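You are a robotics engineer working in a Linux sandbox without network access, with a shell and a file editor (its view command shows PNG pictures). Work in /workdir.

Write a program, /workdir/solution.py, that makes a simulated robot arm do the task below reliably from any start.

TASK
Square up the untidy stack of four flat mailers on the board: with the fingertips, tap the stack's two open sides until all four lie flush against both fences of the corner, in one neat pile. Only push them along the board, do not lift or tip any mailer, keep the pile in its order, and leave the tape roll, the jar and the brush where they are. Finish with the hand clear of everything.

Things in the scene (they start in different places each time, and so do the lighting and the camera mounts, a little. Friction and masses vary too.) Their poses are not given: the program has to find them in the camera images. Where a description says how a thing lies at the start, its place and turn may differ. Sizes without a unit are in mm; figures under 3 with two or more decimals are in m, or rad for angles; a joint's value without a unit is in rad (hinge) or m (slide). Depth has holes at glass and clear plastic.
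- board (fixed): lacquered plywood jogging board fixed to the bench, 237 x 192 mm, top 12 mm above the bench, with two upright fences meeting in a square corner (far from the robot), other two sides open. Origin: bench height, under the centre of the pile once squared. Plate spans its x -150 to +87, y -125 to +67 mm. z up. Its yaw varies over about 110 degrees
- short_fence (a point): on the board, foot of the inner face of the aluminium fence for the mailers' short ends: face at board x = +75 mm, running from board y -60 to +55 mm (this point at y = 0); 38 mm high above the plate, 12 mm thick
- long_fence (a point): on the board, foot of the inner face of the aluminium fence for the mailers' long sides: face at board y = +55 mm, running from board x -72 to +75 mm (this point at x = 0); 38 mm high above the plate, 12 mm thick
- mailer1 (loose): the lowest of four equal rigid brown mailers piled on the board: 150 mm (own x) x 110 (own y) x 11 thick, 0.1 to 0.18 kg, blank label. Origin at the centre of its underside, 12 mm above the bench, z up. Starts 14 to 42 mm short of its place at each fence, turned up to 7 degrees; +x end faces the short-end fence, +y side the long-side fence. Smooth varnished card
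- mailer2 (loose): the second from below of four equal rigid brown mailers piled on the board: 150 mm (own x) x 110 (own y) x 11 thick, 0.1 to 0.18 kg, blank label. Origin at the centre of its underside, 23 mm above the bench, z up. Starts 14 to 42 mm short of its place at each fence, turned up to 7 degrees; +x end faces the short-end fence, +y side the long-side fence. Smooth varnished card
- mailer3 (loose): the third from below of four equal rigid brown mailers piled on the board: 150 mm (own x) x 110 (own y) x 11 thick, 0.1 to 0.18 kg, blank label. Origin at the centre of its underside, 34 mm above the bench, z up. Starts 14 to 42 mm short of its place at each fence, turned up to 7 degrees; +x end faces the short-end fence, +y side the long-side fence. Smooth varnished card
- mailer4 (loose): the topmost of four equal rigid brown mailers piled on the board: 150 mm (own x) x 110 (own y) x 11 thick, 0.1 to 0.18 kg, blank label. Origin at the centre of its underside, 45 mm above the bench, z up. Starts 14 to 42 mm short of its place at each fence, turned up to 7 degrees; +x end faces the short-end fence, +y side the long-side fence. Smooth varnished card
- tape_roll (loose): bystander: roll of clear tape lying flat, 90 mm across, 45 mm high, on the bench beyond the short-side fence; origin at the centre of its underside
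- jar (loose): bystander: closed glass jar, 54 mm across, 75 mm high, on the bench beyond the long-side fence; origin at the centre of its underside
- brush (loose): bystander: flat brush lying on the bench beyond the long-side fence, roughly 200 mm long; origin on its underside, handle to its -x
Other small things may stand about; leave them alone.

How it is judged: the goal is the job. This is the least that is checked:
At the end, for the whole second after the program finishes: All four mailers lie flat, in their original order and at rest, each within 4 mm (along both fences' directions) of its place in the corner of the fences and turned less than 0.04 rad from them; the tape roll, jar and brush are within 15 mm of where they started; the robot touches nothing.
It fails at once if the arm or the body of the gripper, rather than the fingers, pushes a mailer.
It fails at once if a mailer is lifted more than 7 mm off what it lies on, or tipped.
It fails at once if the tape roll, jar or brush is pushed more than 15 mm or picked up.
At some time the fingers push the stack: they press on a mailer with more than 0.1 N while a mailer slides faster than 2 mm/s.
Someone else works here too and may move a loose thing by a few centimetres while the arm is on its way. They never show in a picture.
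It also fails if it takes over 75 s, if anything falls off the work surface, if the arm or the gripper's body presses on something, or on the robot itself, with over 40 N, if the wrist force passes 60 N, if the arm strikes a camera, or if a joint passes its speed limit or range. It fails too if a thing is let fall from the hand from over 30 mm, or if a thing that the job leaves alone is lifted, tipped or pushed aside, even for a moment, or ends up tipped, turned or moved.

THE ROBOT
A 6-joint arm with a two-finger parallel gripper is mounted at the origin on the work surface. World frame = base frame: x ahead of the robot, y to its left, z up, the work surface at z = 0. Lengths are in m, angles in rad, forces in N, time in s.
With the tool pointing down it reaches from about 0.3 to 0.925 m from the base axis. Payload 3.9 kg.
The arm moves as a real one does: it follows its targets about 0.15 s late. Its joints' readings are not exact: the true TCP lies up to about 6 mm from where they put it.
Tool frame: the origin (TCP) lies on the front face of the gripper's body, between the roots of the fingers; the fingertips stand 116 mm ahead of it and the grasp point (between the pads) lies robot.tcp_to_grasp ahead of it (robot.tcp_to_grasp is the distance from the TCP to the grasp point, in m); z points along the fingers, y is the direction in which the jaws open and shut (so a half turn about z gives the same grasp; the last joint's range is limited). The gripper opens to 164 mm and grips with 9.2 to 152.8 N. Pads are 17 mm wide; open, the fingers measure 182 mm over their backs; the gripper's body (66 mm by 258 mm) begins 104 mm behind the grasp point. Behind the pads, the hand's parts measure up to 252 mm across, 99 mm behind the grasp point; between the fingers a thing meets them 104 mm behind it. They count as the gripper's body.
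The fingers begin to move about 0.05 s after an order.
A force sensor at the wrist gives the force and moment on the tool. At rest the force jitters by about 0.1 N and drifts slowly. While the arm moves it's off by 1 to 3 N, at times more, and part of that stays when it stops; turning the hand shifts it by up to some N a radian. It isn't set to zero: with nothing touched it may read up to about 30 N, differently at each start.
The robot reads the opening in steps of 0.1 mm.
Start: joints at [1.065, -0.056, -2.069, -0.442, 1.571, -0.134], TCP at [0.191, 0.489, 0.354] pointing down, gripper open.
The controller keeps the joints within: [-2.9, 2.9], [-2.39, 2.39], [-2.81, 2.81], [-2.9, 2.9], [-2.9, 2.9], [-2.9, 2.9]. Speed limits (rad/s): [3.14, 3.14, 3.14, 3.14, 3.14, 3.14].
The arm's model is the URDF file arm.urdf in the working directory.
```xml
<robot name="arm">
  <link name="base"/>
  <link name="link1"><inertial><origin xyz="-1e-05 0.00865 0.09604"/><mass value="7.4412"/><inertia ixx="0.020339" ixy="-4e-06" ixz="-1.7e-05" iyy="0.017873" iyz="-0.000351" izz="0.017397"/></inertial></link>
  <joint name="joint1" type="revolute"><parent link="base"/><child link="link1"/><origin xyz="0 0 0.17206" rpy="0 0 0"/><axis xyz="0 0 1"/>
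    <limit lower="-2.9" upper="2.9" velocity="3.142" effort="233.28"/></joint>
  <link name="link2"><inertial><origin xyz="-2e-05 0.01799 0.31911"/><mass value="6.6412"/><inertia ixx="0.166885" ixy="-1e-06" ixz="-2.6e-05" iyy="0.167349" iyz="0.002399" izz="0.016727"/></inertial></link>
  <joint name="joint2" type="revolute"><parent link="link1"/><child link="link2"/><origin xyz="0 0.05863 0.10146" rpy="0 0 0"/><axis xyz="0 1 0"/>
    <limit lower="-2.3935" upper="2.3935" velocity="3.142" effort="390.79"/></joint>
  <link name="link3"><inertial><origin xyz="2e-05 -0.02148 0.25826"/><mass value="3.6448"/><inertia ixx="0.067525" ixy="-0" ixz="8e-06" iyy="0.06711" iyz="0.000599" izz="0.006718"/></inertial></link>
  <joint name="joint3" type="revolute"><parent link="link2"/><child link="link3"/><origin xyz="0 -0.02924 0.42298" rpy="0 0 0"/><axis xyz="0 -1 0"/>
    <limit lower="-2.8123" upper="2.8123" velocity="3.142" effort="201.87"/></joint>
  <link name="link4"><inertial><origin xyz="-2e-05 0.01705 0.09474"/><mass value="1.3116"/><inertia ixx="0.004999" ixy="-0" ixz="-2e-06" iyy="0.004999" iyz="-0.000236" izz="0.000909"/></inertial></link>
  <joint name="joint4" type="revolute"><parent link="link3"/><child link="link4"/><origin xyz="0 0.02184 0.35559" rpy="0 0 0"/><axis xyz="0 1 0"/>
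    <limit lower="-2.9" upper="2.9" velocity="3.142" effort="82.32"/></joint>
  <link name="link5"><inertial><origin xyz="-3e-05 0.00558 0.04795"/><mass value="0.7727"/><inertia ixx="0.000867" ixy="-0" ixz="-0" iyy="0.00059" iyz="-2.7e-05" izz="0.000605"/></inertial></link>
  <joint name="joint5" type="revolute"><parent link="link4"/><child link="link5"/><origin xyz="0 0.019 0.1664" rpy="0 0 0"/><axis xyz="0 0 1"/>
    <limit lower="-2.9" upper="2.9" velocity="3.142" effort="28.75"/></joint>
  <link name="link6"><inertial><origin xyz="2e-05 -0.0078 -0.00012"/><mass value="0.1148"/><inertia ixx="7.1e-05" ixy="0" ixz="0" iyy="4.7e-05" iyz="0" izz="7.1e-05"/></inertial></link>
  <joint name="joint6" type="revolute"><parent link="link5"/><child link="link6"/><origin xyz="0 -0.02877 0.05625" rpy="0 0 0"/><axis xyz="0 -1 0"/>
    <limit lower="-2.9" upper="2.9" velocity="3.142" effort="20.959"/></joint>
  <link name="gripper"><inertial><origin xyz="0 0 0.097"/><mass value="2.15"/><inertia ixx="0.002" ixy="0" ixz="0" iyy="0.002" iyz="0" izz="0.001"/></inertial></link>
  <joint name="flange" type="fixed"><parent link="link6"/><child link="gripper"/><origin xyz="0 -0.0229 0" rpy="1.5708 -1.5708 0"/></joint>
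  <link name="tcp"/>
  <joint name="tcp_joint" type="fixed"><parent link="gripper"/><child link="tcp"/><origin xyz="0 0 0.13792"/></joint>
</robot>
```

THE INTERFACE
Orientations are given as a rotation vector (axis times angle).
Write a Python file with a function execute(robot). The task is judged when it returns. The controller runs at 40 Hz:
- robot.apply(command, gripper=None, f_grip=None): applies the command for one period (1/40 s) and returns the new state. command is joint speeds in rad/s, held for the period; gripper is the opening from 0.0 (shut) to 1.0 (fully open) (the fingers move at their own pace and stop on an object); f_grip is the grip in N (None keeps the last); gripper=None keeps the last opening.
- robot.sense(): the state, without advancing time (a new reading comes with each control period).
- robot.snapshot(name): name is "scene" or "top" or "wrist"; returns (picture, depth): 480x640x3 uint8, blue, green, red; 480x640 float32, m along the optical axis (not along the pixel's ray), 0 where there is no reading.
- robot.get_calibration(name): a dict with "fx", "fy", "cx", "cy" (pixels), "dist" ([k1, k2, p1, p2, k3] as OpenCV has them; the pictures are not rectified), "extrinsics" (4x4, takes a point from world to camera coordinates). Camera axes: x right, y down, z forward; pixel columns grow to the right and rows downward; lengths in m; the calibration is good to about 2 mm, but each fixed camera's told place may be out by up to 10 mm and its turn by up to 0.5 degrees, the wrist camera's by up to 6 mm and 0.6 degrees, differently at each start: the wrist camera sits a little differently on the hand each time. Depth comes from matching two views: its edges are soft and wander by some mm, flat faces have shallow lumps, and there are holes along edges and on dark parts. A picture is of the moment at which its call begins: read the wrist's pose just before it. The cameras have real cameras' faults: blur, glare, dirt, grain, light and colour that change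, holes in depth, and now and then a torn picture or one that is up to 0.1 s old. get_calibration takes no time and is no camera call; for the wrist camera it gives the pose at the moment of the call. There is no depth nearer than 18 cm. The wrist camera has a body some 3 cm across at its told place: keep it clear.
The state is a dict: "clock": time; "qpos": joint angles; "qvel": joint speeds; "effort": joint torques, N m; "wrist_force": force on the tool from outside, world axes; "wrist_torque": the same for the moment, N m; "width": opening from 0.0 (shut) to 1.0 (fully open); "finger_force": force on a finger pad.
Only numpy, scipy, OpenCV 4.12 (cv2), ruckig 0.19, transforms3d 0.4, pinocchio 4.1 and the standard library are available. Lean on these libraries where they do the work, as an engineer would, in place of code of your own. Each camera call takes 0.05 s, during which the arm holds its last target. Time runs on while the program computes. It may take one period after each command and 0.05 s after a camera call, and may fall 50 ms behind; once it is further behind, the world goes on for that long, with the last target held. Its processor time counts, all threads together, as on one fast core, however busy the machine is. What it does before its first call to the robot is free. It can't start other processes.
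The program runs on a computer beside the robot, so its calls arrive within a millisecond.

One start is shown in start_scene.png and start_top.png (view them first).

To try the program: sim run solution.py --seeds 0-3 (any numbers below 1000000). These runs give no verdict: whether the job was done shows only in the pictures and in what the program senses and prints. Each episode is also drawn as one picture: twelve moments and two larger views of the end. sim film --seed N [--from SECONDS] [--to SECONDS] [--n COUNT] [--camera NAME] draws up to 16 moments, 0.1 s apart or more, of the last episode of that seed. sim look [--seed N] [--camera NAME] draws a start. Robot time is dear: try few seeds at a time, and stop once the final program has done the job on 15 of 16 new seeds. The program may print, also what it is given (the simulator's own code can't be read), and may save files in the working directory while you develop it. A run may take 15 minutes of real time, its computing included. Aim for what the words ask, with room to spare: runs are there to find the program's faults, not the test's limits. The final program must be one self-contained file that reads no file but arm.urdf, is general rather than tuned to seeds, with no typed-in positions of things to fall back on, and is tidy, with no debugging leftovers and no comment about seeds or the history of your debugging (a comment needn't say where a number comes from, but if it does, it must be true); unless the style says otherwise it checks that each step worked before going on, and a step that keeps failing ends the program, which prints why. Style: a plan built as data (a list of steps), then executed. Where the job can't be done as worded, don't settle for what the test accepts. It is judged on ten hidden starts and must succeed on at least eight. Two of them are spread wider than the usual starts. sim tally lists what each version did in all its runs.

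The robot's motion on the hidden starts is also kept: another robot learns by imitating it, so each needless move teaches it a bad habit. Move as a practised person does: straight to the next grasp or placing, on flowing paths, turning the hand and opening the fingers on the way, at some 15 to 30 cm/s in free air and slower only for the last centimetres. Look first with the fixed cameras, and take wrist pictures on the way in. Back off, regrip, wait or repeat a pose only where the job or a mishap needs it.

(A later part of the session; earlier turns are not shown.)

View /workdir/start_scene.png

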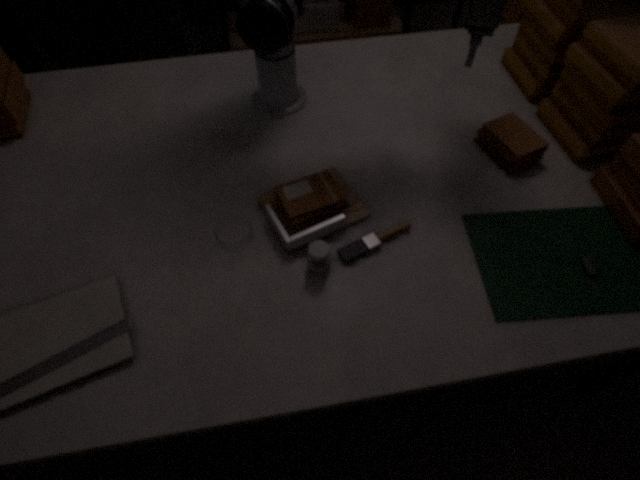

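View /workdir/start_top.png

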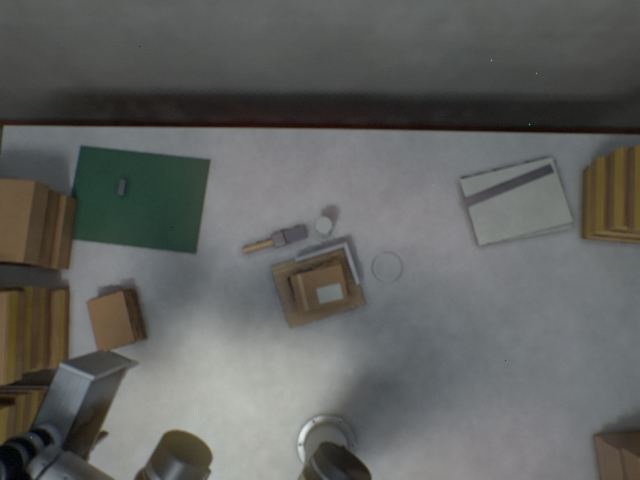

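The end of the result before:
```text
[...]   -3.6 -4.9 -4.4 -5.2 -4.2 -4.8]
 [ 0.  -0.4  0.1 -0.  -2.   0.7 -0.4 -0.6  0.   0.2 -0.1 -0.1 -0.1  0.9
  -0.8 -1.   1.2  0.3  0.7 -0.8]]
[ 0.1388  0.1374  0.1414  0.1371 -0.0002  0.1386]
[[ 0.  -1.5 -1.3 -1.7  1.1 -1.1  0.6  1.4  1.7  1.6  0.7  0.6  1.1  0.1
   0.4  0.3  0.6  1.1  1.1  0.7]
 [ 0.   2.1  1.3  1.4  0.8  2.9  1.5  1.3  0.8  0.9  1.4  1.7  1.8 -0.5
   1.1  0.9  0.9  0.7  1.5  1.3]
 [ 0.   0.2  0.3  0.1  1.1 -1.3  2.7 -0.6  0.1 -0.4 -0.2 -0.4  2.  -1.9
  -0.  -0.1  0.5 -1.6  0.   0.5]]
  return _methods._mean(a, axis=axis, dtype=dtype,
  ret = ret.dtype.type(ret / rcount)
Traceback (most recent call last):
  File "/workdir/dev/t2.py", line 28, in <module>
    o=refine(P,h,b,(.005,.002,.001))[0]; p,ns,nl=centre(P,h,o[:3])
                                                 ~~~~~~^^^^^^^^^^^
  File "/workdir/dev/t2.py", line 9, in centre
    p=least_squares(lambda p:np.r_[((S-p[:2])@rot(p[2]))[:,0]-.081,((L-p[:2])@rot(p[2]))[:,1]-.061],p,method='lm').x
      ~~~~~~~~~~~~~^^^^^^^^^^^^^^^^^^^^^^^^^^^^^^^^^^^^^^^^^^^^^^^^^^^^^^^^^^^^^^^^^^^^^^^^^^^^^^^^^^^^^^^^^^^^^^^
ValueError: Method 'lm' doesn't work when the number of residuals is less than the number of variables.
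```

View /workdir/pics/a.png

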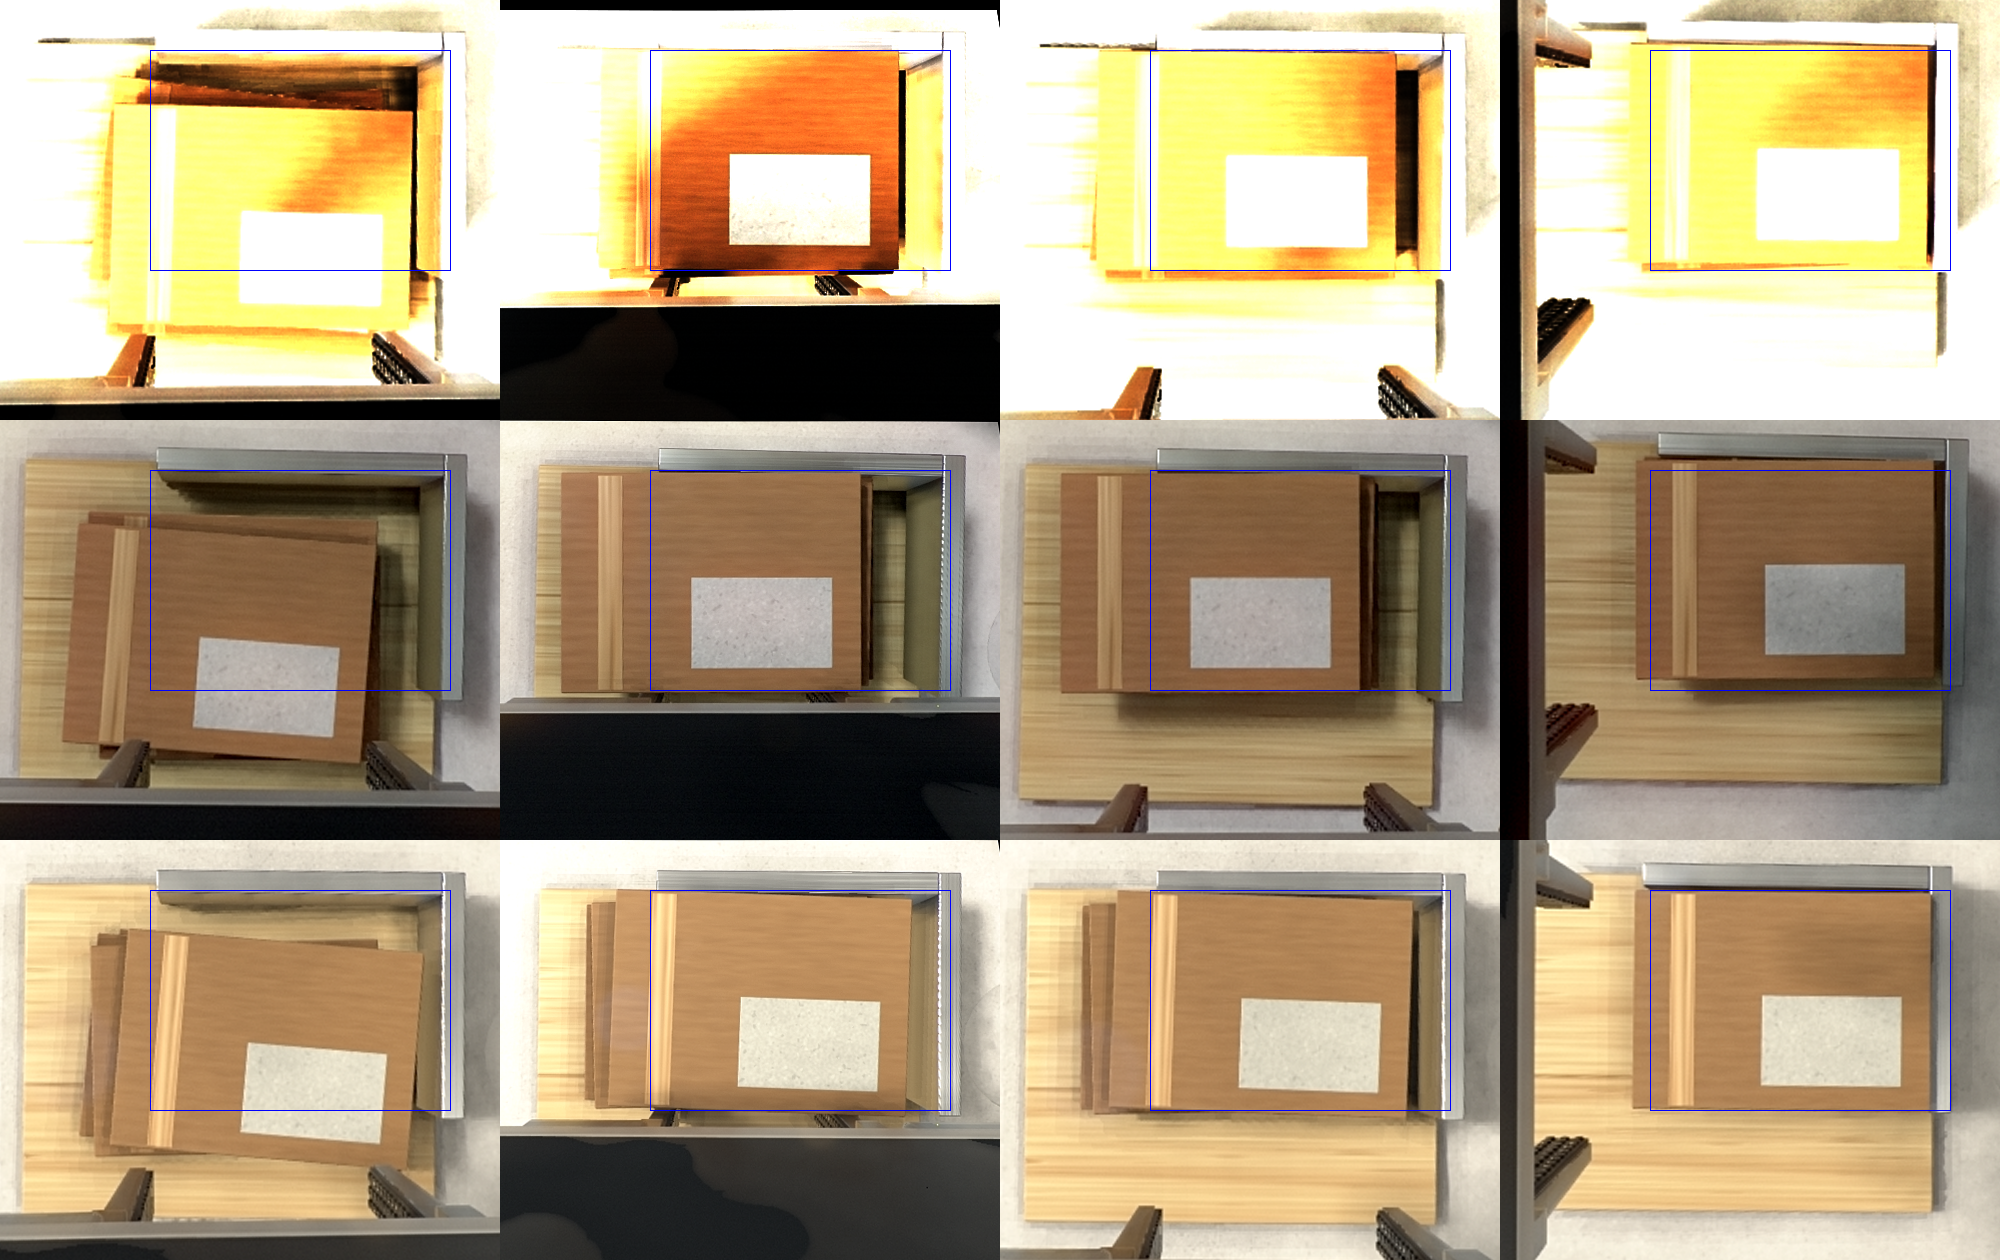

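```bash
cd /workdir; sed -i 's/(2,3,6,8,9,10)/(2,3,6,9,10)/; s/in (2,6,8,9)/in (2,6,9,10)/' dev/t2.py; python dev/t2.py | tail -10
```

View /workdir/pics/a.png

```text
915483 2 relief [ -0.3  -1.0 -14.0] centre [ -2.4  -1.4 -22.0] 436 638 colour -22 plate h 0.0121 top 0.0562
915483 3 relief [ -0.1  -1.0 -11.2] centre [ -2.6  -1.5 -25.0] 422 628 colour -22 plate h 0.0121 top 0.0562
915483 6 relief [ -0.3  -0.0 -13.9] centre [ -2.4  -1.4 -18.6] 445 674 colour -22 plate h 0.0121 top 0.0562
915483 9 relief [ -1.3   7.0 -25.5] centre [ -2.9   6.2 -16.1] 431 567 colour -22 plate h 0.0121 top 0.0561
915483 10 relief [ -1.3   7.1 -22.5] centre [ -3.0   6.3 -16.8] 438 558 colour -23 plate h 0.0121 top 0.0561
882412 2 relief [-0.2 -0.7 -2.0] centre [-1.1  2.8 -7.4] 431 640 colour -6 plate h 0.0121 top 0.0559
882412 3 relief [0.2 0.0 0.5] centre [-1.1  2.6 -5.1] 422 634 colour -6 plate h 0.0121 top 0.0559
882412 6 relief [ 0.1 -0.3 -5.7] centre [ -1.5   2.5 -14.4] 445 679 colour -6 plate h 0.0121 top 0.0559
882412 9 relief [ 2.6  8.0 -9.9] centre [  1.8   9.3 -11.7] 374 566 colour -10 plate h 0.012 top 0.0559
882412 10 relief [ 2.7  8.3 -9.5] centre [ 1.9  9.3 -9.1] 376 563 colour -9 plate h 0.012 top 0.0559
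```

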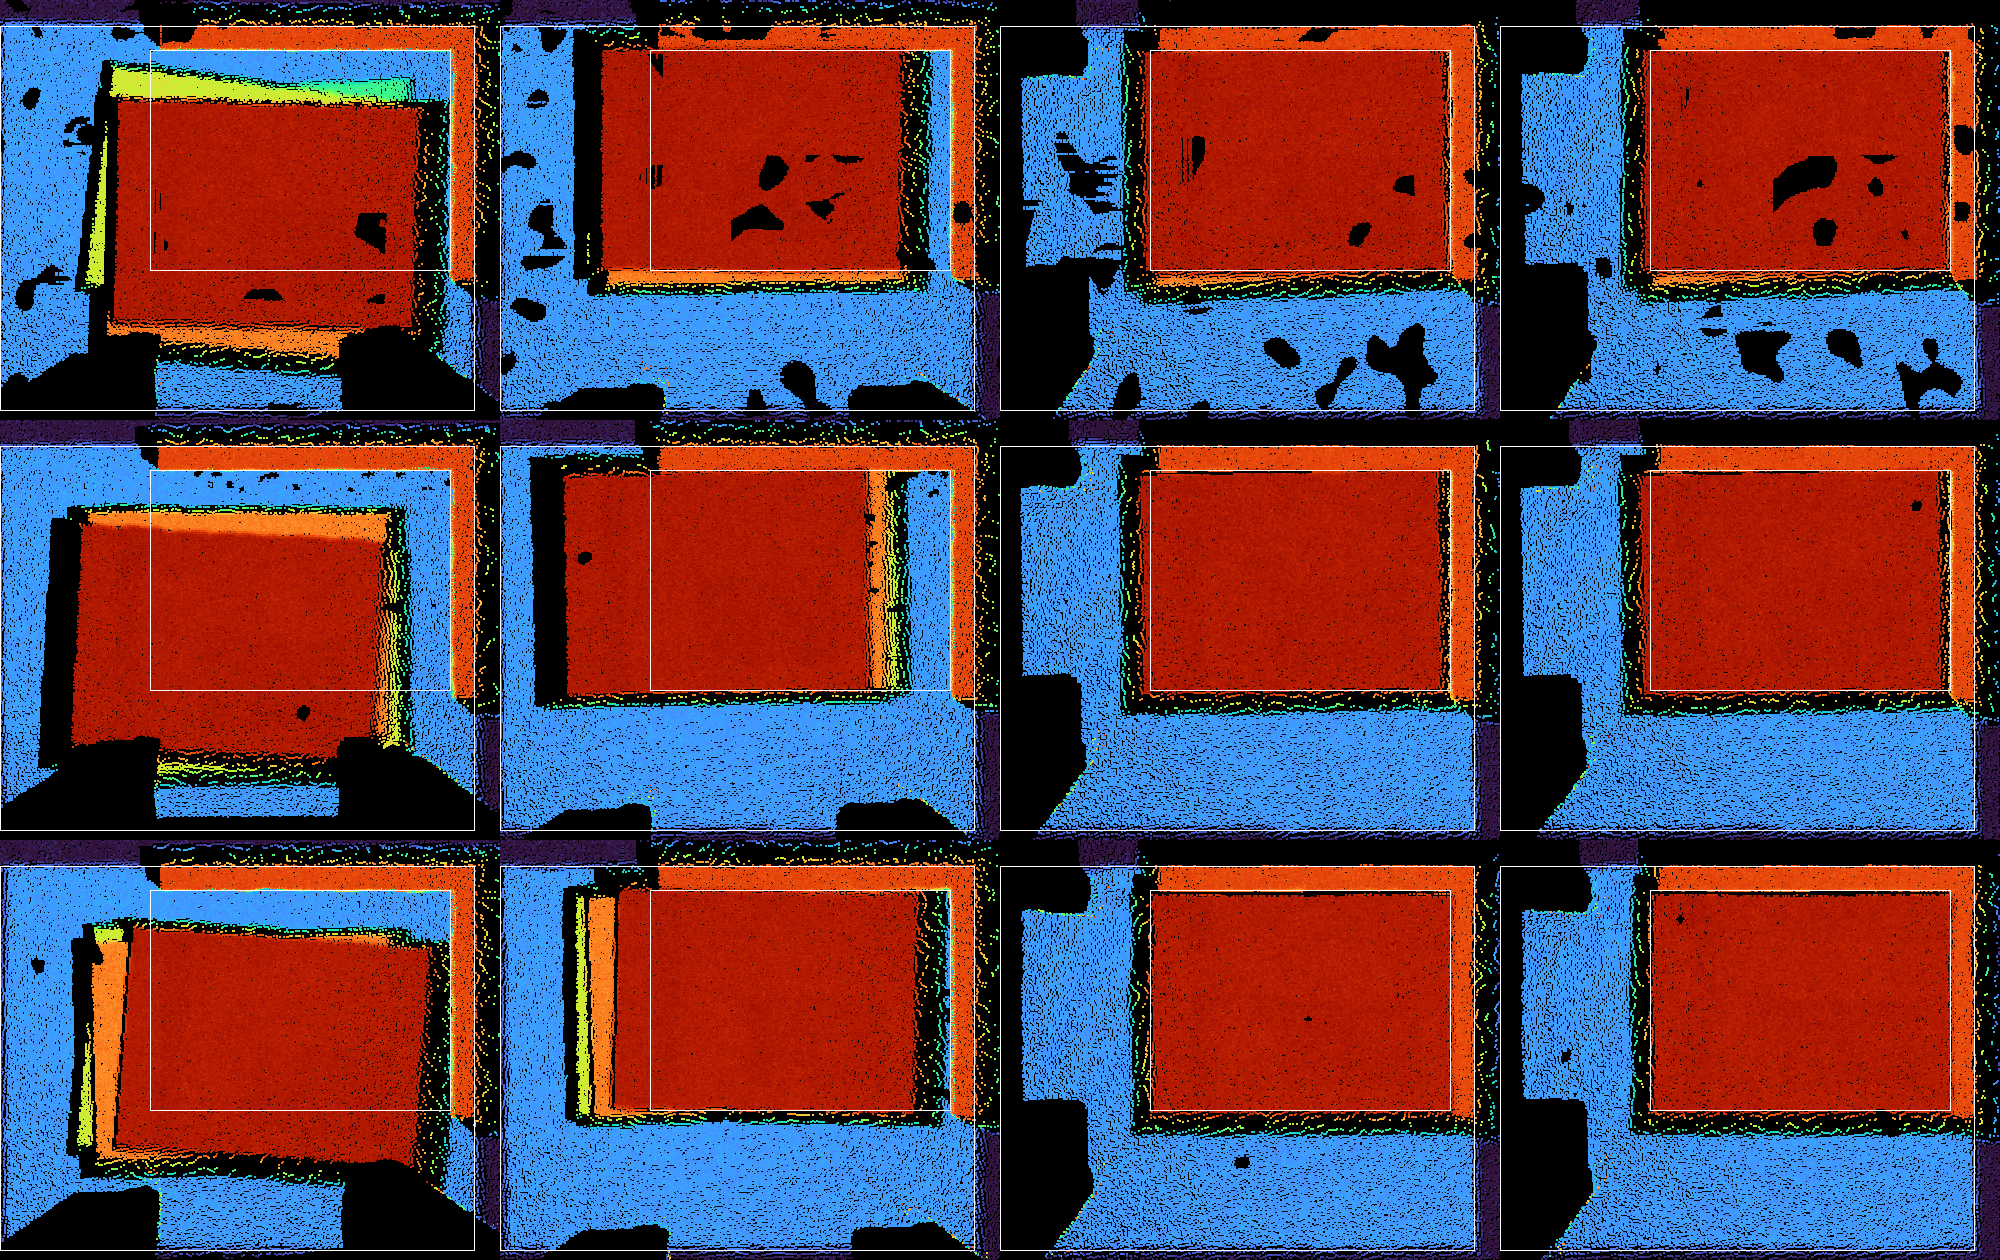

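```bash
cd /workdir; cat > solution.py <<'E'
"""Square up a pile of four mailers in the corner of a jogging board.

The top camera finds the board; the wrist camera measures the fences and the pile
on the way in. The two upright fingers, a little apart, then serve as a paddle:
they push the long side home, swing round the free corner and push the short side
home. A last wrist picture shows whether either side needs another tap.

A hand pose is (x, y, z, yaw) of the point between the fingertips, tool pointing
down; yaw is the way the paddle (and the wrist camera's side of the hand) faces.
"""
from collections import Counter, deque
from typing import Callable, NamedTuple

import cv2
import numpy as np
import pinocchio as pin
from scipy.ndimage import convolve1d
from scipy.optimize import least_squares
from scipy.special import expit

DT = 1 / 40

# Board frame; rectangles are (x min, x max, y min, y max), heights are above the bench.
PLATE = (-0.150, 0.087, -0.125, 0.067)
SHORT_FENCE = (0.075, 0.087, -0.060, 0.067)
LONG_FENCE = (-0.072, 0.087, 0.055, 0.067)
SQUARED_PILE = (-0.075, 0.075, -0.055, 0.055)
PILE_AREA = (-0.165, 0.068, -0.145, 0.048)
PLATE_TOP, FENCE_TOP, PILE_TOP = 0.012, 0.050, 0.056
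USUAL_SHORTFALL = 0.028

# Hand
FINGER_LENGTH = 0.116
FINGER_HALF_WIDTH = 0.0085
FULL_OPENING = 0.164
PADDLE_OPENING = 0.050
TIP_ROUNDING = 0.0055       # soft depth edges make the fingers look this much shorter

# Motion
TRAVEL_SPEED, NEAR_SPEED, PUSH_SPEED, CREEP_SPEED = 0.28, 0.17, 0.05, 0.012
TURN_SPEED = 1.5
BLEND_TIME = 0.45
TIP_CLEARANCE = 0.0045      # fingertips above the plate at the start of a push
SIDE_CLEARANCE = 0.015      # fingers to pile when not pushing
CLIMB_SLOPE, MAX_CLIMB = 0.02, 0.0025
SLIDING_FORCE, SEATED_FORCE, MAX_PUSH_FORCE = 6.0, 11.0, 15.0
CLAMPING_FORCE = 2.0
BUMP_FORCE = 15.0

FLUSH_TOLERANCE = 0.002
STOP_TOLERANCE = 0.010
MAX_TRIES = 4


class StepFailed(Exception):
    """A step did not achieve what it was for."""


class Side(NamedTuple):
    """An open side of the pile."""
    name: str
    axis: int           # board axis along which it is pushed
    home: float         # its coordinate on that axis when the pile is flush
    view: tuple         # fingertip place from which the wrist camera sees pile and fences

    @property
    def yaw(self):
        return self.axis * np.pi / 2

    def pose(self, along, across, z):
        """Board-frame hand pose facing this side."""
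        x, y = (along, across) if self.axis == 0 else (across, along)
        return np.array([x, y, z, self.yaw])


LONG = Side("long side", 1, SQUARED_PILE[2], (-USUAL_SHORTFALL, -0.100, 0.140))
SHORT = Side("short side", 0, SQUARED_PILE[0], (-0.094, 0.0, 0.155))


# ---------------------------------------------------------------- geometry

def rot(angle):
    c, s = np.cos(angle), np.sin(angle)
    return np.array([[c, -s], [s, c]])


def to_board(board, points):
    """Board-frame xy of world points; board is (x, y, yaw)."""
    return (points[..., :2] - board[:2]) @ rot(board[2])


def inset(xy, rect):
    """How far points lie inside a rectangle (negative outside)."""
    x, y = xy[..., 0], xy[..., 1]
    return np.minimum(np.minimum(x - rect[0], rect[1] - x), np.minimum(y - rect[2], rect[3] - y))


# -------------------------------------------------------------- perception

class Camera:
    """Turns a camera's depth pictures into world points."""

    def __init__(self, robot, name, stride):
        self.robot, self.name, self.stride = robot, name, stride
        cal = robot.get_calibration(name)
        matrix = np.array([[cal["fx"], 0, cal["cx"]], [0, cal["fy"], cal["cy"]], [0, 0, 1]])
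        pixels = np.dstack(np.meshgrid(np.arange(0.0, 640, stride), np.arange(0.0, 480, stride)))
        rays = cv2.undistortPoints(pixels.reshape(-1, 1, 2), matrix, np.asarray(cal["dist"]))
        self.rays = np.column_stack([rays[:, 0], np.ones(len(rays))])

    def points(self, max_step=None):
        """Take a picture; max_step drops the pixels smeared across depth edges."""
        to_world = np.linalg.inv(self.robot.get_calibration(self.name)["extrinsics"])
        depth = self.robot.snapshot(self.name)[1]
        valid = depth > 0
        if max_step:
            smooth = cv2.medianBlur(depth, 3)
            valid &= cv2.morphologyEx(smooth, cv2.MORPH_GRADIENT, np.ones((3, 3))) < max_step
        depth, valid = (a[::self.stride, ::self.stride].ravel() for a in (depth, valid))
        return (self.rays[valid] * depth[valid, None]) @ to_world[:3, :3].T + to_world[:3, 3]


def fit_bench(points):
    """Function giving the bench's apparent z under given places, from points mostly on it."""
    if len(points) < 300:
        raise StepFailed("too little of the bench is seen")
    design = np.column_stack([points[:, :2], np.ones(len(points))])
    plane = np.array([0, 0, np.median(points[:, 2])])
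    for gate in (0.012, 0.006, 0.004):
        near = abs(design @ plane - points[:, 2]) < gate
        plane = np.linalg.lstsq(design[near], points[near, 2], rcond=None)[0]
    return lambda p: p[..., :2] @ plane[:2] + plane[2]


def board_relief(xy, blur):
    """Height of the empty board, with softened edges."""
    fences = np.maximum(inset(xy, SHORT_FENCE), inset(xy, LONG_FENCE))
    return PLATE_TOP * expit(inset(xy, PLATE) / blur) + (FENCE_TOP - PLATE_TOP) * expit(fences / blur)


def search_board(points, heights):
    """Rough board pose: match the loaded board's relief all over the arm's reach."""
    cell, corner, shape, half = 0.007, np.array([0.0, -0.8]), (160, 229), 30
    index = np.floor((points[:, :2] - corner) / cell).astype(int)
    inside = ((index >= 0) & (index < shape)).all(axis=1)
    index, size = np.ravel_multi_index(index[inside].T, shape), np.prod(shape)
    total = np.bincount(index, np.clip(heights[inside], 0, 0.08), size)
    relief = (total / np.maximum(np.bincount(index, None, size), 1)).reshape(shape).astype("f4")

    grid = np.dstack(np.mgrid[-half:half + 1, -half:half + 1]) * cell
    matches = []
    for yaw in np.radians(np.arange(-225, 135, 6)):
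        xy = grid @ rot(yaw)
        pile = (PILE_TOP - PLATE_TOP) * expit(inset(xy + USUAL_SHORTFALL, SQUARED_PILE) / 0.005)
        template = (board_relief(xy, 0.002) + pile).astype("f4")
        mask = (inset(xy, PLATE) > -0.012).astype("f4")
        cost, _, at, _ = cv2.minMaxLoc(cv2.matchTemplate(relief, template, cv2.TM_SQDIFF, mask=mask))
        matches.append((cost / mask.sum(), *(corner + (np.flip(at) + half + 0.5) * cell), yaw))
    cost, *board = min(matches)
    if cost > 0.016 ** 2:
        raise StepFailed("nothing on the bench has the board's shape")
    return np.array(board)


def fit_outline(points, heights, board):
    """Better board pose from the relief of its rim, which the mailers do not cover."""
    for blur in (0.006, 0.004, 0.002):
        xy = to_board(board, points)
        rim = (inset(xy, PLATE) > -0.008 - 3 * blur) & (inset(xy, (-0.138, 0.074, -0.115, 0.054)) < 0)
        if rim.sum() < 200:
            raise StepFailed("the board's rim is not seen")
        p, h = points[rim], heights[rim]
        board = least_squares(lambda b: board_relief(to_board(b, p), blur) - h, board, loss="soft_l1",
                              f_scale=0.004, x_scale=[1, 1, 10], ftol=1e-3, max_nfev=10).x
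    return board


def fit_fences(points, heights, board):
    """Exact board pose from the centre lines of the fences' top faces."""
    tops = points[abs(heights - FENCE_TOP) < 0.0025]
    centres = np.array([np.mean(SHORT_FENCE[:2]), np.mean(LONG_FENCE[2:])])
    shifts = np.arange(-0.04, 0.04, 0.002)
    votes = (abs(to_board(board, tops) - centres - shifts[:, None, None]) < 0.006).sum(axis=1)
    board = board + [*rot(board[2]) @ shifts[votes.argmax(axis=0)], 0]
    for gate in (0.011, 0.008):
        xy = to_board(board, tops)
        on_line = abs(xy - centres) < gate
        short = tops[on_line[:, 0] & (abs(xy[:, 1]) < 0.052)]
        long = tops[on_line[:, 1] & (abs(xy[:, 0]) < 0.068)]
        if min(len(short), len(long)) < 100:
            raise StepFailed("the fences are not both seen")
        board = least_squares(lambda b: np.r_[to_board(b, short)[:, 0] - centres[0],
                                              to_board(b, long)[:, 1] - centres[1]], board, method="lm").x
    return board


def pile_edges(points, heights, board):
    """Least board x and y reached by any mailer."""
    xy = to_board(board, points)
    pile = xy[(inset(xy, PILE_AREA) > 0) & (heights > PLATE_TOP + 0.007) & (heights < PILE_TOP + 0.006)]
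    if len(pile) < 1000:
        raise StepFailed("the pile is not seen on the board")
    cells = tuple(((pile - PILE_AREA[::2]) / 0.008).astype(int).T)
    occupied = np.zeros([c.max() + 1 for c in cells], np.uint8)
    occupied[cells] = 1
    blobs = cv2.connectedComponents(cv2.dilate(occupied, np.ones((2, 2))))[1][cells]
    pile = pile[blobs == np.bincount(blobs).argmax()]
    strays = 8
    return np.partition(pile, strays, axis=0)[strays]


def finger_offset(points):
    """Shift that puts the open fingers, seen as tool-frame points, where they really are."""
    x, y, z = points.T
    near = (abs(x) < 0.025) & (abs(abs(y) - FULL_OPENING / 2) < 0.025) & (z > 0.07) & (z < 0.13)
    fingers = [points[near & (sign * y > 0)] for sign in (-1, 1)]
    if min(map(len, fingers)) < 40:
        raise StepFailed("the wrist camera does not see both fingers")
    seen = np.mean([[np.percentile(f[:, 0], 85), np.median(f[:, 1]), np.percentile(f[:, 2], 95)]
                    for f in fingers], axis=0)
    offset = np.array([FINGER_HALF_WIDTH, 0, FINGER_LENGTH - TIP_ROUNDING]) - seen
    if np.linalg.norm(offset) > 0.012:
        raise StepFailed("the fingers are not seen where they should be")
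    return offset


# ------------------------------------------------------------------ motion

class Arm:
    """Streams hand poses to the joint-speed controller."""

    def __init__(self, robot):
        self.robot = robot
        self.model = pin.buildModelFromUrdf("arm.urdf")
        self.data = self.model.createData()
        self.frame = self.model.getFrameId("tcp")
        self.opening = None
        self.poses, self.forces = deque(maxlen=8), deque(maxlen=8)
        self._note(robot.sense())
        self.q_target, self.target = self.state["qpos"].copy(), self.poses[-1]

    def _note(self, state):
        self.state = state
        tcp = self.tcp(state["qpos"])
        yaw = np.arctan2(tcp.rotation[1, 0], tcp.rotation[0, 0])
        self.poses.append(np.append(tcp.act(np.array([0, 0, FINGER_LENGTH])), yaw))
        self.forces.append(state["wrist_force"])

    def tcp(self, q):
        pin.framesForwardKinematics(self.model, self.data, q)
        return self.data.oMf[self.frame].copy()

    def command(self, pose):
        """Spend one period moving the target to a nearby hand pose."""
        goal = pin.SE3(pin.rpy.rpyToMatrix(np.pi, 0, pose[3]), pose[:3] + [0, 0, FINGER_LENGTH])
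        q = self.q_target
        for _ in range(3):
            error = pin.log6(self.tcp(q).actInv(goal)).vector
            q = q + np.linalg.solve(pin.computeFrameJacobian(self.model, self.data, q, self.frame), error)
        speeds = (q - self.q_target) / DT
        if (abs(q) > self.model.upperPositionLimit - 0.03).any() or (abs(speeds) > 0.9 * self.model.velocityLimit).any():
            raise StepFailed("the move is beyond the joints' limits")
        self._note(self.robot.apply(speeds, self.opening))
        self.q_target, self.target = q, pose

    def follow(self, legs, run_on=False):
        """Move through (pose, speed) legs with blended corners; run_on ends at speed."""
        poses = np.array([self.target] + [pose for pose, _ in legs])
        steps = np.diff(poses, axis=0)
        durations = np.maximum(np.linalg.norm(steps[:, :3], axis=1) / [speed for _, speed in legs],
                               abs(steps[:, 3]) / TURN_SPEED) + 1e-6
        times = np.append(0, np.cumsum(durations))
        end = times[-1] + (0 if run_on else BLEND_TIME / 2)
        if run_on:
            poses = np.vstack([poses, poses[-1] + steps[-1] / durations[-1] * BLEND_TIME])
            times = np.append(times, times[-1] + BLEND_TIME)
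        ticks = np.arange(-BLEND_TIME / 2 + 2 * DT, end + BLEND_TIME, DT)
        path = np.column_stack([np.interp(ticks, times, column) for column in poses.T])
        window = np.hanning(round(BLEND_TIME / DT) + 1)
        for pose in convolve1d(path, window / window.sum(), axis=0, mode="nearest")[ticks <= end]:
            self.command(pose)
            motion = pose[:3] - self.poses[-1][:3]
            distance = np.linalg.norm(motion)
            if distance > 0.003 and self.guarded and (self.forces[-4] - self.forces[-1]) @ motion > BUMP_FORCE * distance:
                raise StepFailed("the hand bumped into something")

    def settle(self):
        """Let the arm catch up, so that even a slightly old picture fits its pose."""
        for _ in range(20):
            if len(self.poses) < 4 or np.linalg.norm((self.poses[-1] - self.poses[-4])[:3]) < 0.0015:
                return
            self.command(self.target)


def push_speed(remaining):
    """Brisk while the fence is far, creeping over the last centimetre."""
    return np.clip(3.0 * (remaining - 0.004), CREEP_SPEED, PUSH_SPEED)


# ------------------------------------------------------------------- steps

class Job:
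    """What is known of the scene, and the steps that plans are made of."""

    def __init__(self, robot):
        self.arm = Arm(robot)
        self.top = Camera(robot, "top", 1)
        self.wrist = Camera(robot, "wrist", 2)
        self.wrist_offset = np.zeros(3)
        self.board = None
        self.bench_z = 0.0
        self.edges = np.array(SQUARED_PILE[::2])
        self.seated = set()

    def to_world(self, pose):
        return np.array([*self.board[:2] + rot(self.board[2]) @ pose[:2],
                         self.bench_z + pose[2], self.board[2] + pose[3]])

    def to_local(self, pose):
        return np.array([*to_board(self.board, pose), pose[2] - self.bench_z, pose[3] - self.board[2]])

    def follow(self, legs, run_on=False):
        self.arm.follow([(self.to_world(pose), speed) for pose, speed in legs], run_on)

    def wrist_points(self):
        self.arm.settle()
        shift = self.arm.tcp(self.arm.state["qpos"]).rotation @ self.wrist_offset
        return self.wrist.points(max_step=0.004) + shift

    def overhang(self, side):
        return side.home - self.edges[side.axis]

    def open_sides(self):
        """Sides not yet felt to be home, or seen to stick out."""
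        return [s for s in (LONG, SHORT) if s not in self.seated or self.overhang(s) > FLUSH_TOLERANCE]

    def run_up(self, side):
        """Pose beside the middle of a side, and the leg from there into the push."""
        other = SHORT if side is LONG else LONG
        across = -np.clip(self.overhang(other), 0, USUAL_SHORTFALL)
        along = self.edges[side.axis] - FINGER_HALF_WIDTH - SIDE_CLEARANCE
        z = PLATE_TOP + TIP_CLEARANCE
        speed = push_speed(self.overhang(side) + SIDE_CLEARANCE / 2)
        return side.pose(along, across, z), (side.pose(along + SIDE_CLEARANCE / 2, across, z), speed)

    def find_board(self):
        points = self.top.points()
        points = points[points[:, 2] > -0.04]
        heights = points[:, 2] - fit_bench(points[points[:, 2] < 0.03][::10])(points)
        self.board = fit_outline(points, heights, search_board(points, heights))

    def align_wrist_camera(self):
        tcp = self.arm.tcp(self.arm.state["qpos"])
        self.wrist_offset = finger_offset((self.wrist.points(max_step=0.012) - tcp.translation) @ tcp.rotation)

    def go_to_view(self, side):
        here = self.to_local(self.arm.target)
        view = np.array([*side.view, side.yaw])
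        view[side.axis] = min(view[side.axis], self.edges[side.axis])
        if here[2] < PILE_TOP + 0.02:
            back = here - [*rot(here[3]) @ [0.012, 0], 0, 0]
            legs = [(back, 2 * PUSH_SPEED), (np.array([*back[:2], PILE_TOP + 0.03, back[3]]), NEAR_SPEED)]
        else:
            # Stay high over the things on the bench and lose most height near the board.
            legs = [(here + (view - here) * [0.78, 0.78, 0.3, 0.9], TRAVEL_SPEED)]
        self.arm.opening = PADDLE_OPENING / FULL_OPENING
        self.follow(legs + [(view, NEAR_SPEED)])

    def measure(self):
        points = self.wrist_points()
        margin = -inset(to_board(self.board, points), PLATE)
        bench = fit_bench(points[(margin > 0.025) & (margin < 0.12) & (points[:, 2] < 0.02)])
        heights = points[:, 2] - bench(points)
        self.board = fit_fences(points, heights, self.board)
        self.bench_z = bench(self.arm.poses[-1])
        self.edges = pile_edges(points, heights, self.board)

    def come_down(self, side):
        if abs(self.arm.state["width"] * FULL_OPENING - PADDLE_OPENING) > 0.005:
            raise StepFailed("the fingers are not at the paddle's width")
        if self.edges[side.axis] < self.to_local(self.arm.target)[side.axis] - 0.025:
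            raise StepFailed("the pile reaches the edge of the picture")
        start, run_in = self.run_up(side)
        self.follow([(start + [0, 0, 0.065, 0], NEAR_SPEED), (start + [0, 0, 0.012, 0], NEAR_SPEED),
                     (start, PUSH_SPEED), run_in], run_on=True)

    def push(self, side):
        """Push a side until the fence stops all four mailers.

        The fingers grip the mailers' edges, so a hand that sinks even slightly clamps
        the pile together. It therefore climbs a hair, and yields to any upward force.
        """
        arm, axis = self.arm, side.axis
        pose = self.to_local(arm.target)
        direction = np.append(rot(self.board[2])[:, axis], 0)
        stop, ceiling = side.home - FINGER_HALF_WIDTH, pose[2] + MAX_CLIMB
        deadline = arm.state["clock"] + 7.0
        free, pressed = [], 0
        while True:
            if len(free) < 7:
                free.append(arm.forces[-1])
            force = arm.forces[-1] - np.median(free, axis=0)
            resistance, clamping = -force @ direction, force[2] - CLAMPING_FORCE
            pressed = pressed + 1 if resistance > SEATED_FORCE else 0
            stalled = pressed >= 6 and (arm.poses[-1] - arm.poses[-6])[:3] @ direction < 0.0002
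            if stalled and (clamping < 2 or pose[2] >= ceiling):
                break
            if pose[axis] > stop + STOP_TOLERANCE or arm.state["clock"] > deadline:
                raise StepFailed(f"the {side.name} did not come to a firm stop")
            easing = np.interp(resistance, [SLIDING_FORCE, MAX_PUSH_FORCE], [1, 0])
            advance = push_speed(stop - pose[axis]) * easing * DT
            relief = 0.001 * max(resistance - 1.6 * MAX_PUSH_FORCE, 0) * DT
            pose[axis] += advance - relief
            pose[2] = min(pose[2] + CLIMB_SLOPE * advance + 0.0004 * max(clamping, 0) * DT, ceiling)
            arm.command(self.to_world(pose))
        shortfall = stop - self.to_local(arm.poses[-1])[axis]
        if shortfall > STOP_TOLERANCE:
            raise StepFailed(f"the {side.name} stuck {shortfall * 1000:.0f} mm short of its place")
        self.seated.add(side)
        self.edges[axis] = side.home

    def round_corner(self):
        """Swing from the long side to the short one, the paddle always clear of the corner."""
        points = self.wrist_points()
        self.edges[0] = min(self.edges[0], pile_edges(points, points[:, 2] - self.bench_z, self.board)[0])
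        here = self.to_local(self.arm.target)
        start, run_in = self.run_up(SHORT)
        back = here - [0, 0.008, 0, 0]
        first, last = ((pose[:2] - self.edges) @ rot(pose[3]) for pose in (back, start))
        legs = [(back, 2 * PUSH_SPEED)]
        for share in np.linspace(0, 1, 13)[1:]:
            pose = back + share * (start - back)
            pose[:2] = self.edges + rot(pose[3]) @ (first + share * (last - first))
            pose[2] += 0.008 * np.sin(np.pi * share)
            legs.append((pose, NEAR_SPEED))
        self.follow(legs + [run_in], run_on=True)

    def check_pile(self):
        for side in self.open_sides():
            raise StepFailed(f"the {side.name} sticks out by {self.overhang(side) * 1000:.1f} mm")


# -------------------------------------------------------------------- plan

class Step(NamedTuple):
    action: Callable
    args: tuple = ()


SURVEY = [Step(Job.find_board), Step(Job.align_wrist_camera)]


def squaring_plan(sides):
    """Steps that push the given sides home, the long one first, and check the pile."""
    plan = []
    if sides:
        first = (sides[0],)
        plan += [Step(Job.go_to_view, first), Step(Job.measure), Step(Job.come_down, first), Step(Job.push, first)]
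    if len(sides) == 2:
        plan += [Step(Job.round_corner), Step(Job.push, (SHORT,))]
    last = sides[-1] if sides else SHORT
    return plan + [Step(Job.go_to_view, (last,)), Step(Job.measure), Step(Job.check_pile)]


def execute(robot):
    cv2.setNumThreads(1)
    job = Job(robot)
    plan = SURVEY + squaring_plan([LONG, SHORT])
    failures = Counter()
    while plan:
        step = plan.pop(0)
        try:
            step.action(job, *step.args)
        except StepFailed as reason:
            name = step.action.__name__
            failures[name] += 1
            print(f"{name} failed: {reason}")
            if failures[name] == MAX_TRIES:
                print(f"Giving up: {name} failed {MAX_TRIES} times.")
                return
            plan = [step] + plan if step in SURVEY else squaring_plan(job.open_sides())
    print("The pile is squared against both fences.")
E
python - <<'E'
import re
s=open('/workdir/solution.py').read()
old=s[s.index("            motion = pose[:3] - self.poses"):s.index("    def settle")]
s=s.replace(old,'''            if self.forces[-1][2] - self.forces[0][2] > BUMP_FORCE and pose[2] < self.poses[-1][2] - 0.002:
                for retreat in np.linspace(pose, [*self.poses[0][:3], pose[3]], 5)[1:]:
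                    self.command(retreat)
                raise StepFailed("the hand came down on something")

''')
open('/workdir/solution.py','w').write(s)
E
cat > dev/t3.py <<'E'
import sys,pickle,time; sys.path.insert(0,'.')
from solution import *
np.set_printoptions(precision=1,suppress=True,linewidth=200,floatmode='fixed'); cv2.setNumThreads(1)
class R:
    def __init__(s,p): s.p=p; s.i=0
    def get_calibration(s,n): return s.p[s.i][1] if s.p[s.i][0]==n else [x for x in s.p if x[0]==n][0][1]
    def snapshot(s,n): return s.p[s.i][3]
    def sense(s): return s.p[s.i][2]
if __name__=='__main__':
  for t in ('181600','915483','882412'):
    log,p=pickle.load(open(f'dev/rec_{t}.pkl','rb')); r=R(p); j=Job(r); t0=time.process_time(); j.find_board(); print(t,j.board*1e3,time.process_time()-t0)
    r.i=1; j.align_wrist_camera(); print(j.wrist_offset*1e3); j.arm.settle=lambda:0
    for r.i in (2,3,6,9,10):
        j.arm._note(r.sense()); t0=time.process_time(); j.measure(); print('  ',j.board*1e3,'plate %.1f'%(j.bench_z*1e3+12),j.edges*1e3,'%.3f'%(time.process_time()-t0))
  for s in range(4):
    d=pickle.load(open(f'dev/s{s}.pkl','rb'))
    for o in d['wrist']:
        r.p=[('wrist',d['wrist_cal'],p[0][2],o)]; r.i=0; j.arm._note(r.sense()); j.align_wrist_camera(); print(s,j.wrist_offset*1e3)
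E
OMP_NUM_THREADS=1 python dev/t3.py
```

```text
181600 [  623.1  -107.5 -1718.2] 0.21943396700000006
[ 4.4 -1.8  2.8]
   [  611.4  -106.3 -1717.5] plate 5.7 [-103.5  -94.3] 0.008
   [  611.4  -106.2 -1727.5] plate 5.7 [-102.9  -95.1] 0.009
   [  611.3  -106.2 -1719.9] plate 5.8 [-98.0 -59.6] 0.009
   [  612.7  -107.6 -1730.6] plate 5.4 [-76.4 -59.9] 0.008
   [  612.4  -107.8 -1728.9] plate 5.4 [-77.4 -59.4] 0.008
915483 [592.3 132.2  84.8] 0.2133053530000001
[3.3 3.8 1.7]
   [593.5 113.7  71.9] plate 6.2 [-111.6  -87.2] 0.011
   [593.4 113.7  71.1] plate 6.2 [-111.4  -86.9] 0.010
   [593.7 113.6  75.2] plate 6.2 [-116.4  -55.0] 0.010
   [593.4 113.9  77.2] plate 6.3 [-79.1 -54.7] 0.010
   [593.3 114.0  78.9] plate 6.3 [-78.8 -55.1] 0.009
882412 [  609.3    30.6 -1570.0] 0.21071700599999987
[ 5.1 -1.1  0.8]
   [  593.6    29.1 -1586.0] plate 7.0 [-108.1  -79.6] 0.009
   [  593.7    28.9 -1585.6] plate 7.0 [-108.3  -79.4] 0.008
   [  593.4    28.7 -1588.4] plate 7.1 [-110.4  -55.8] 0.008
   [  592.4    29.2 -1584.1] plate 6.8 [-72.4 -55.2] 0.008
   [  592.3    29.3 -1583.4] plate 6.8 [-72.5 -54.9] 0.008
0 [ 4.4 -1.6  2.6]
0 [ 4.4 -1.7  2.3]
0 [ 4.4 -1.4  2.6]
1 [3.3 3.9 2.2]
1 [3.4 3.8 1.8]
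1 [3.4 3.8 1.9]
2 [ 5.1 -1.2  0.3]
2 [ 5.1 -1.4  0.2]
2 [ 5.1 -1.2 -0.1]
3 [0.8 0.4 3.5]
3 [0.8 0.6 4.5]
3 [0.7 0.4 3.3]
```

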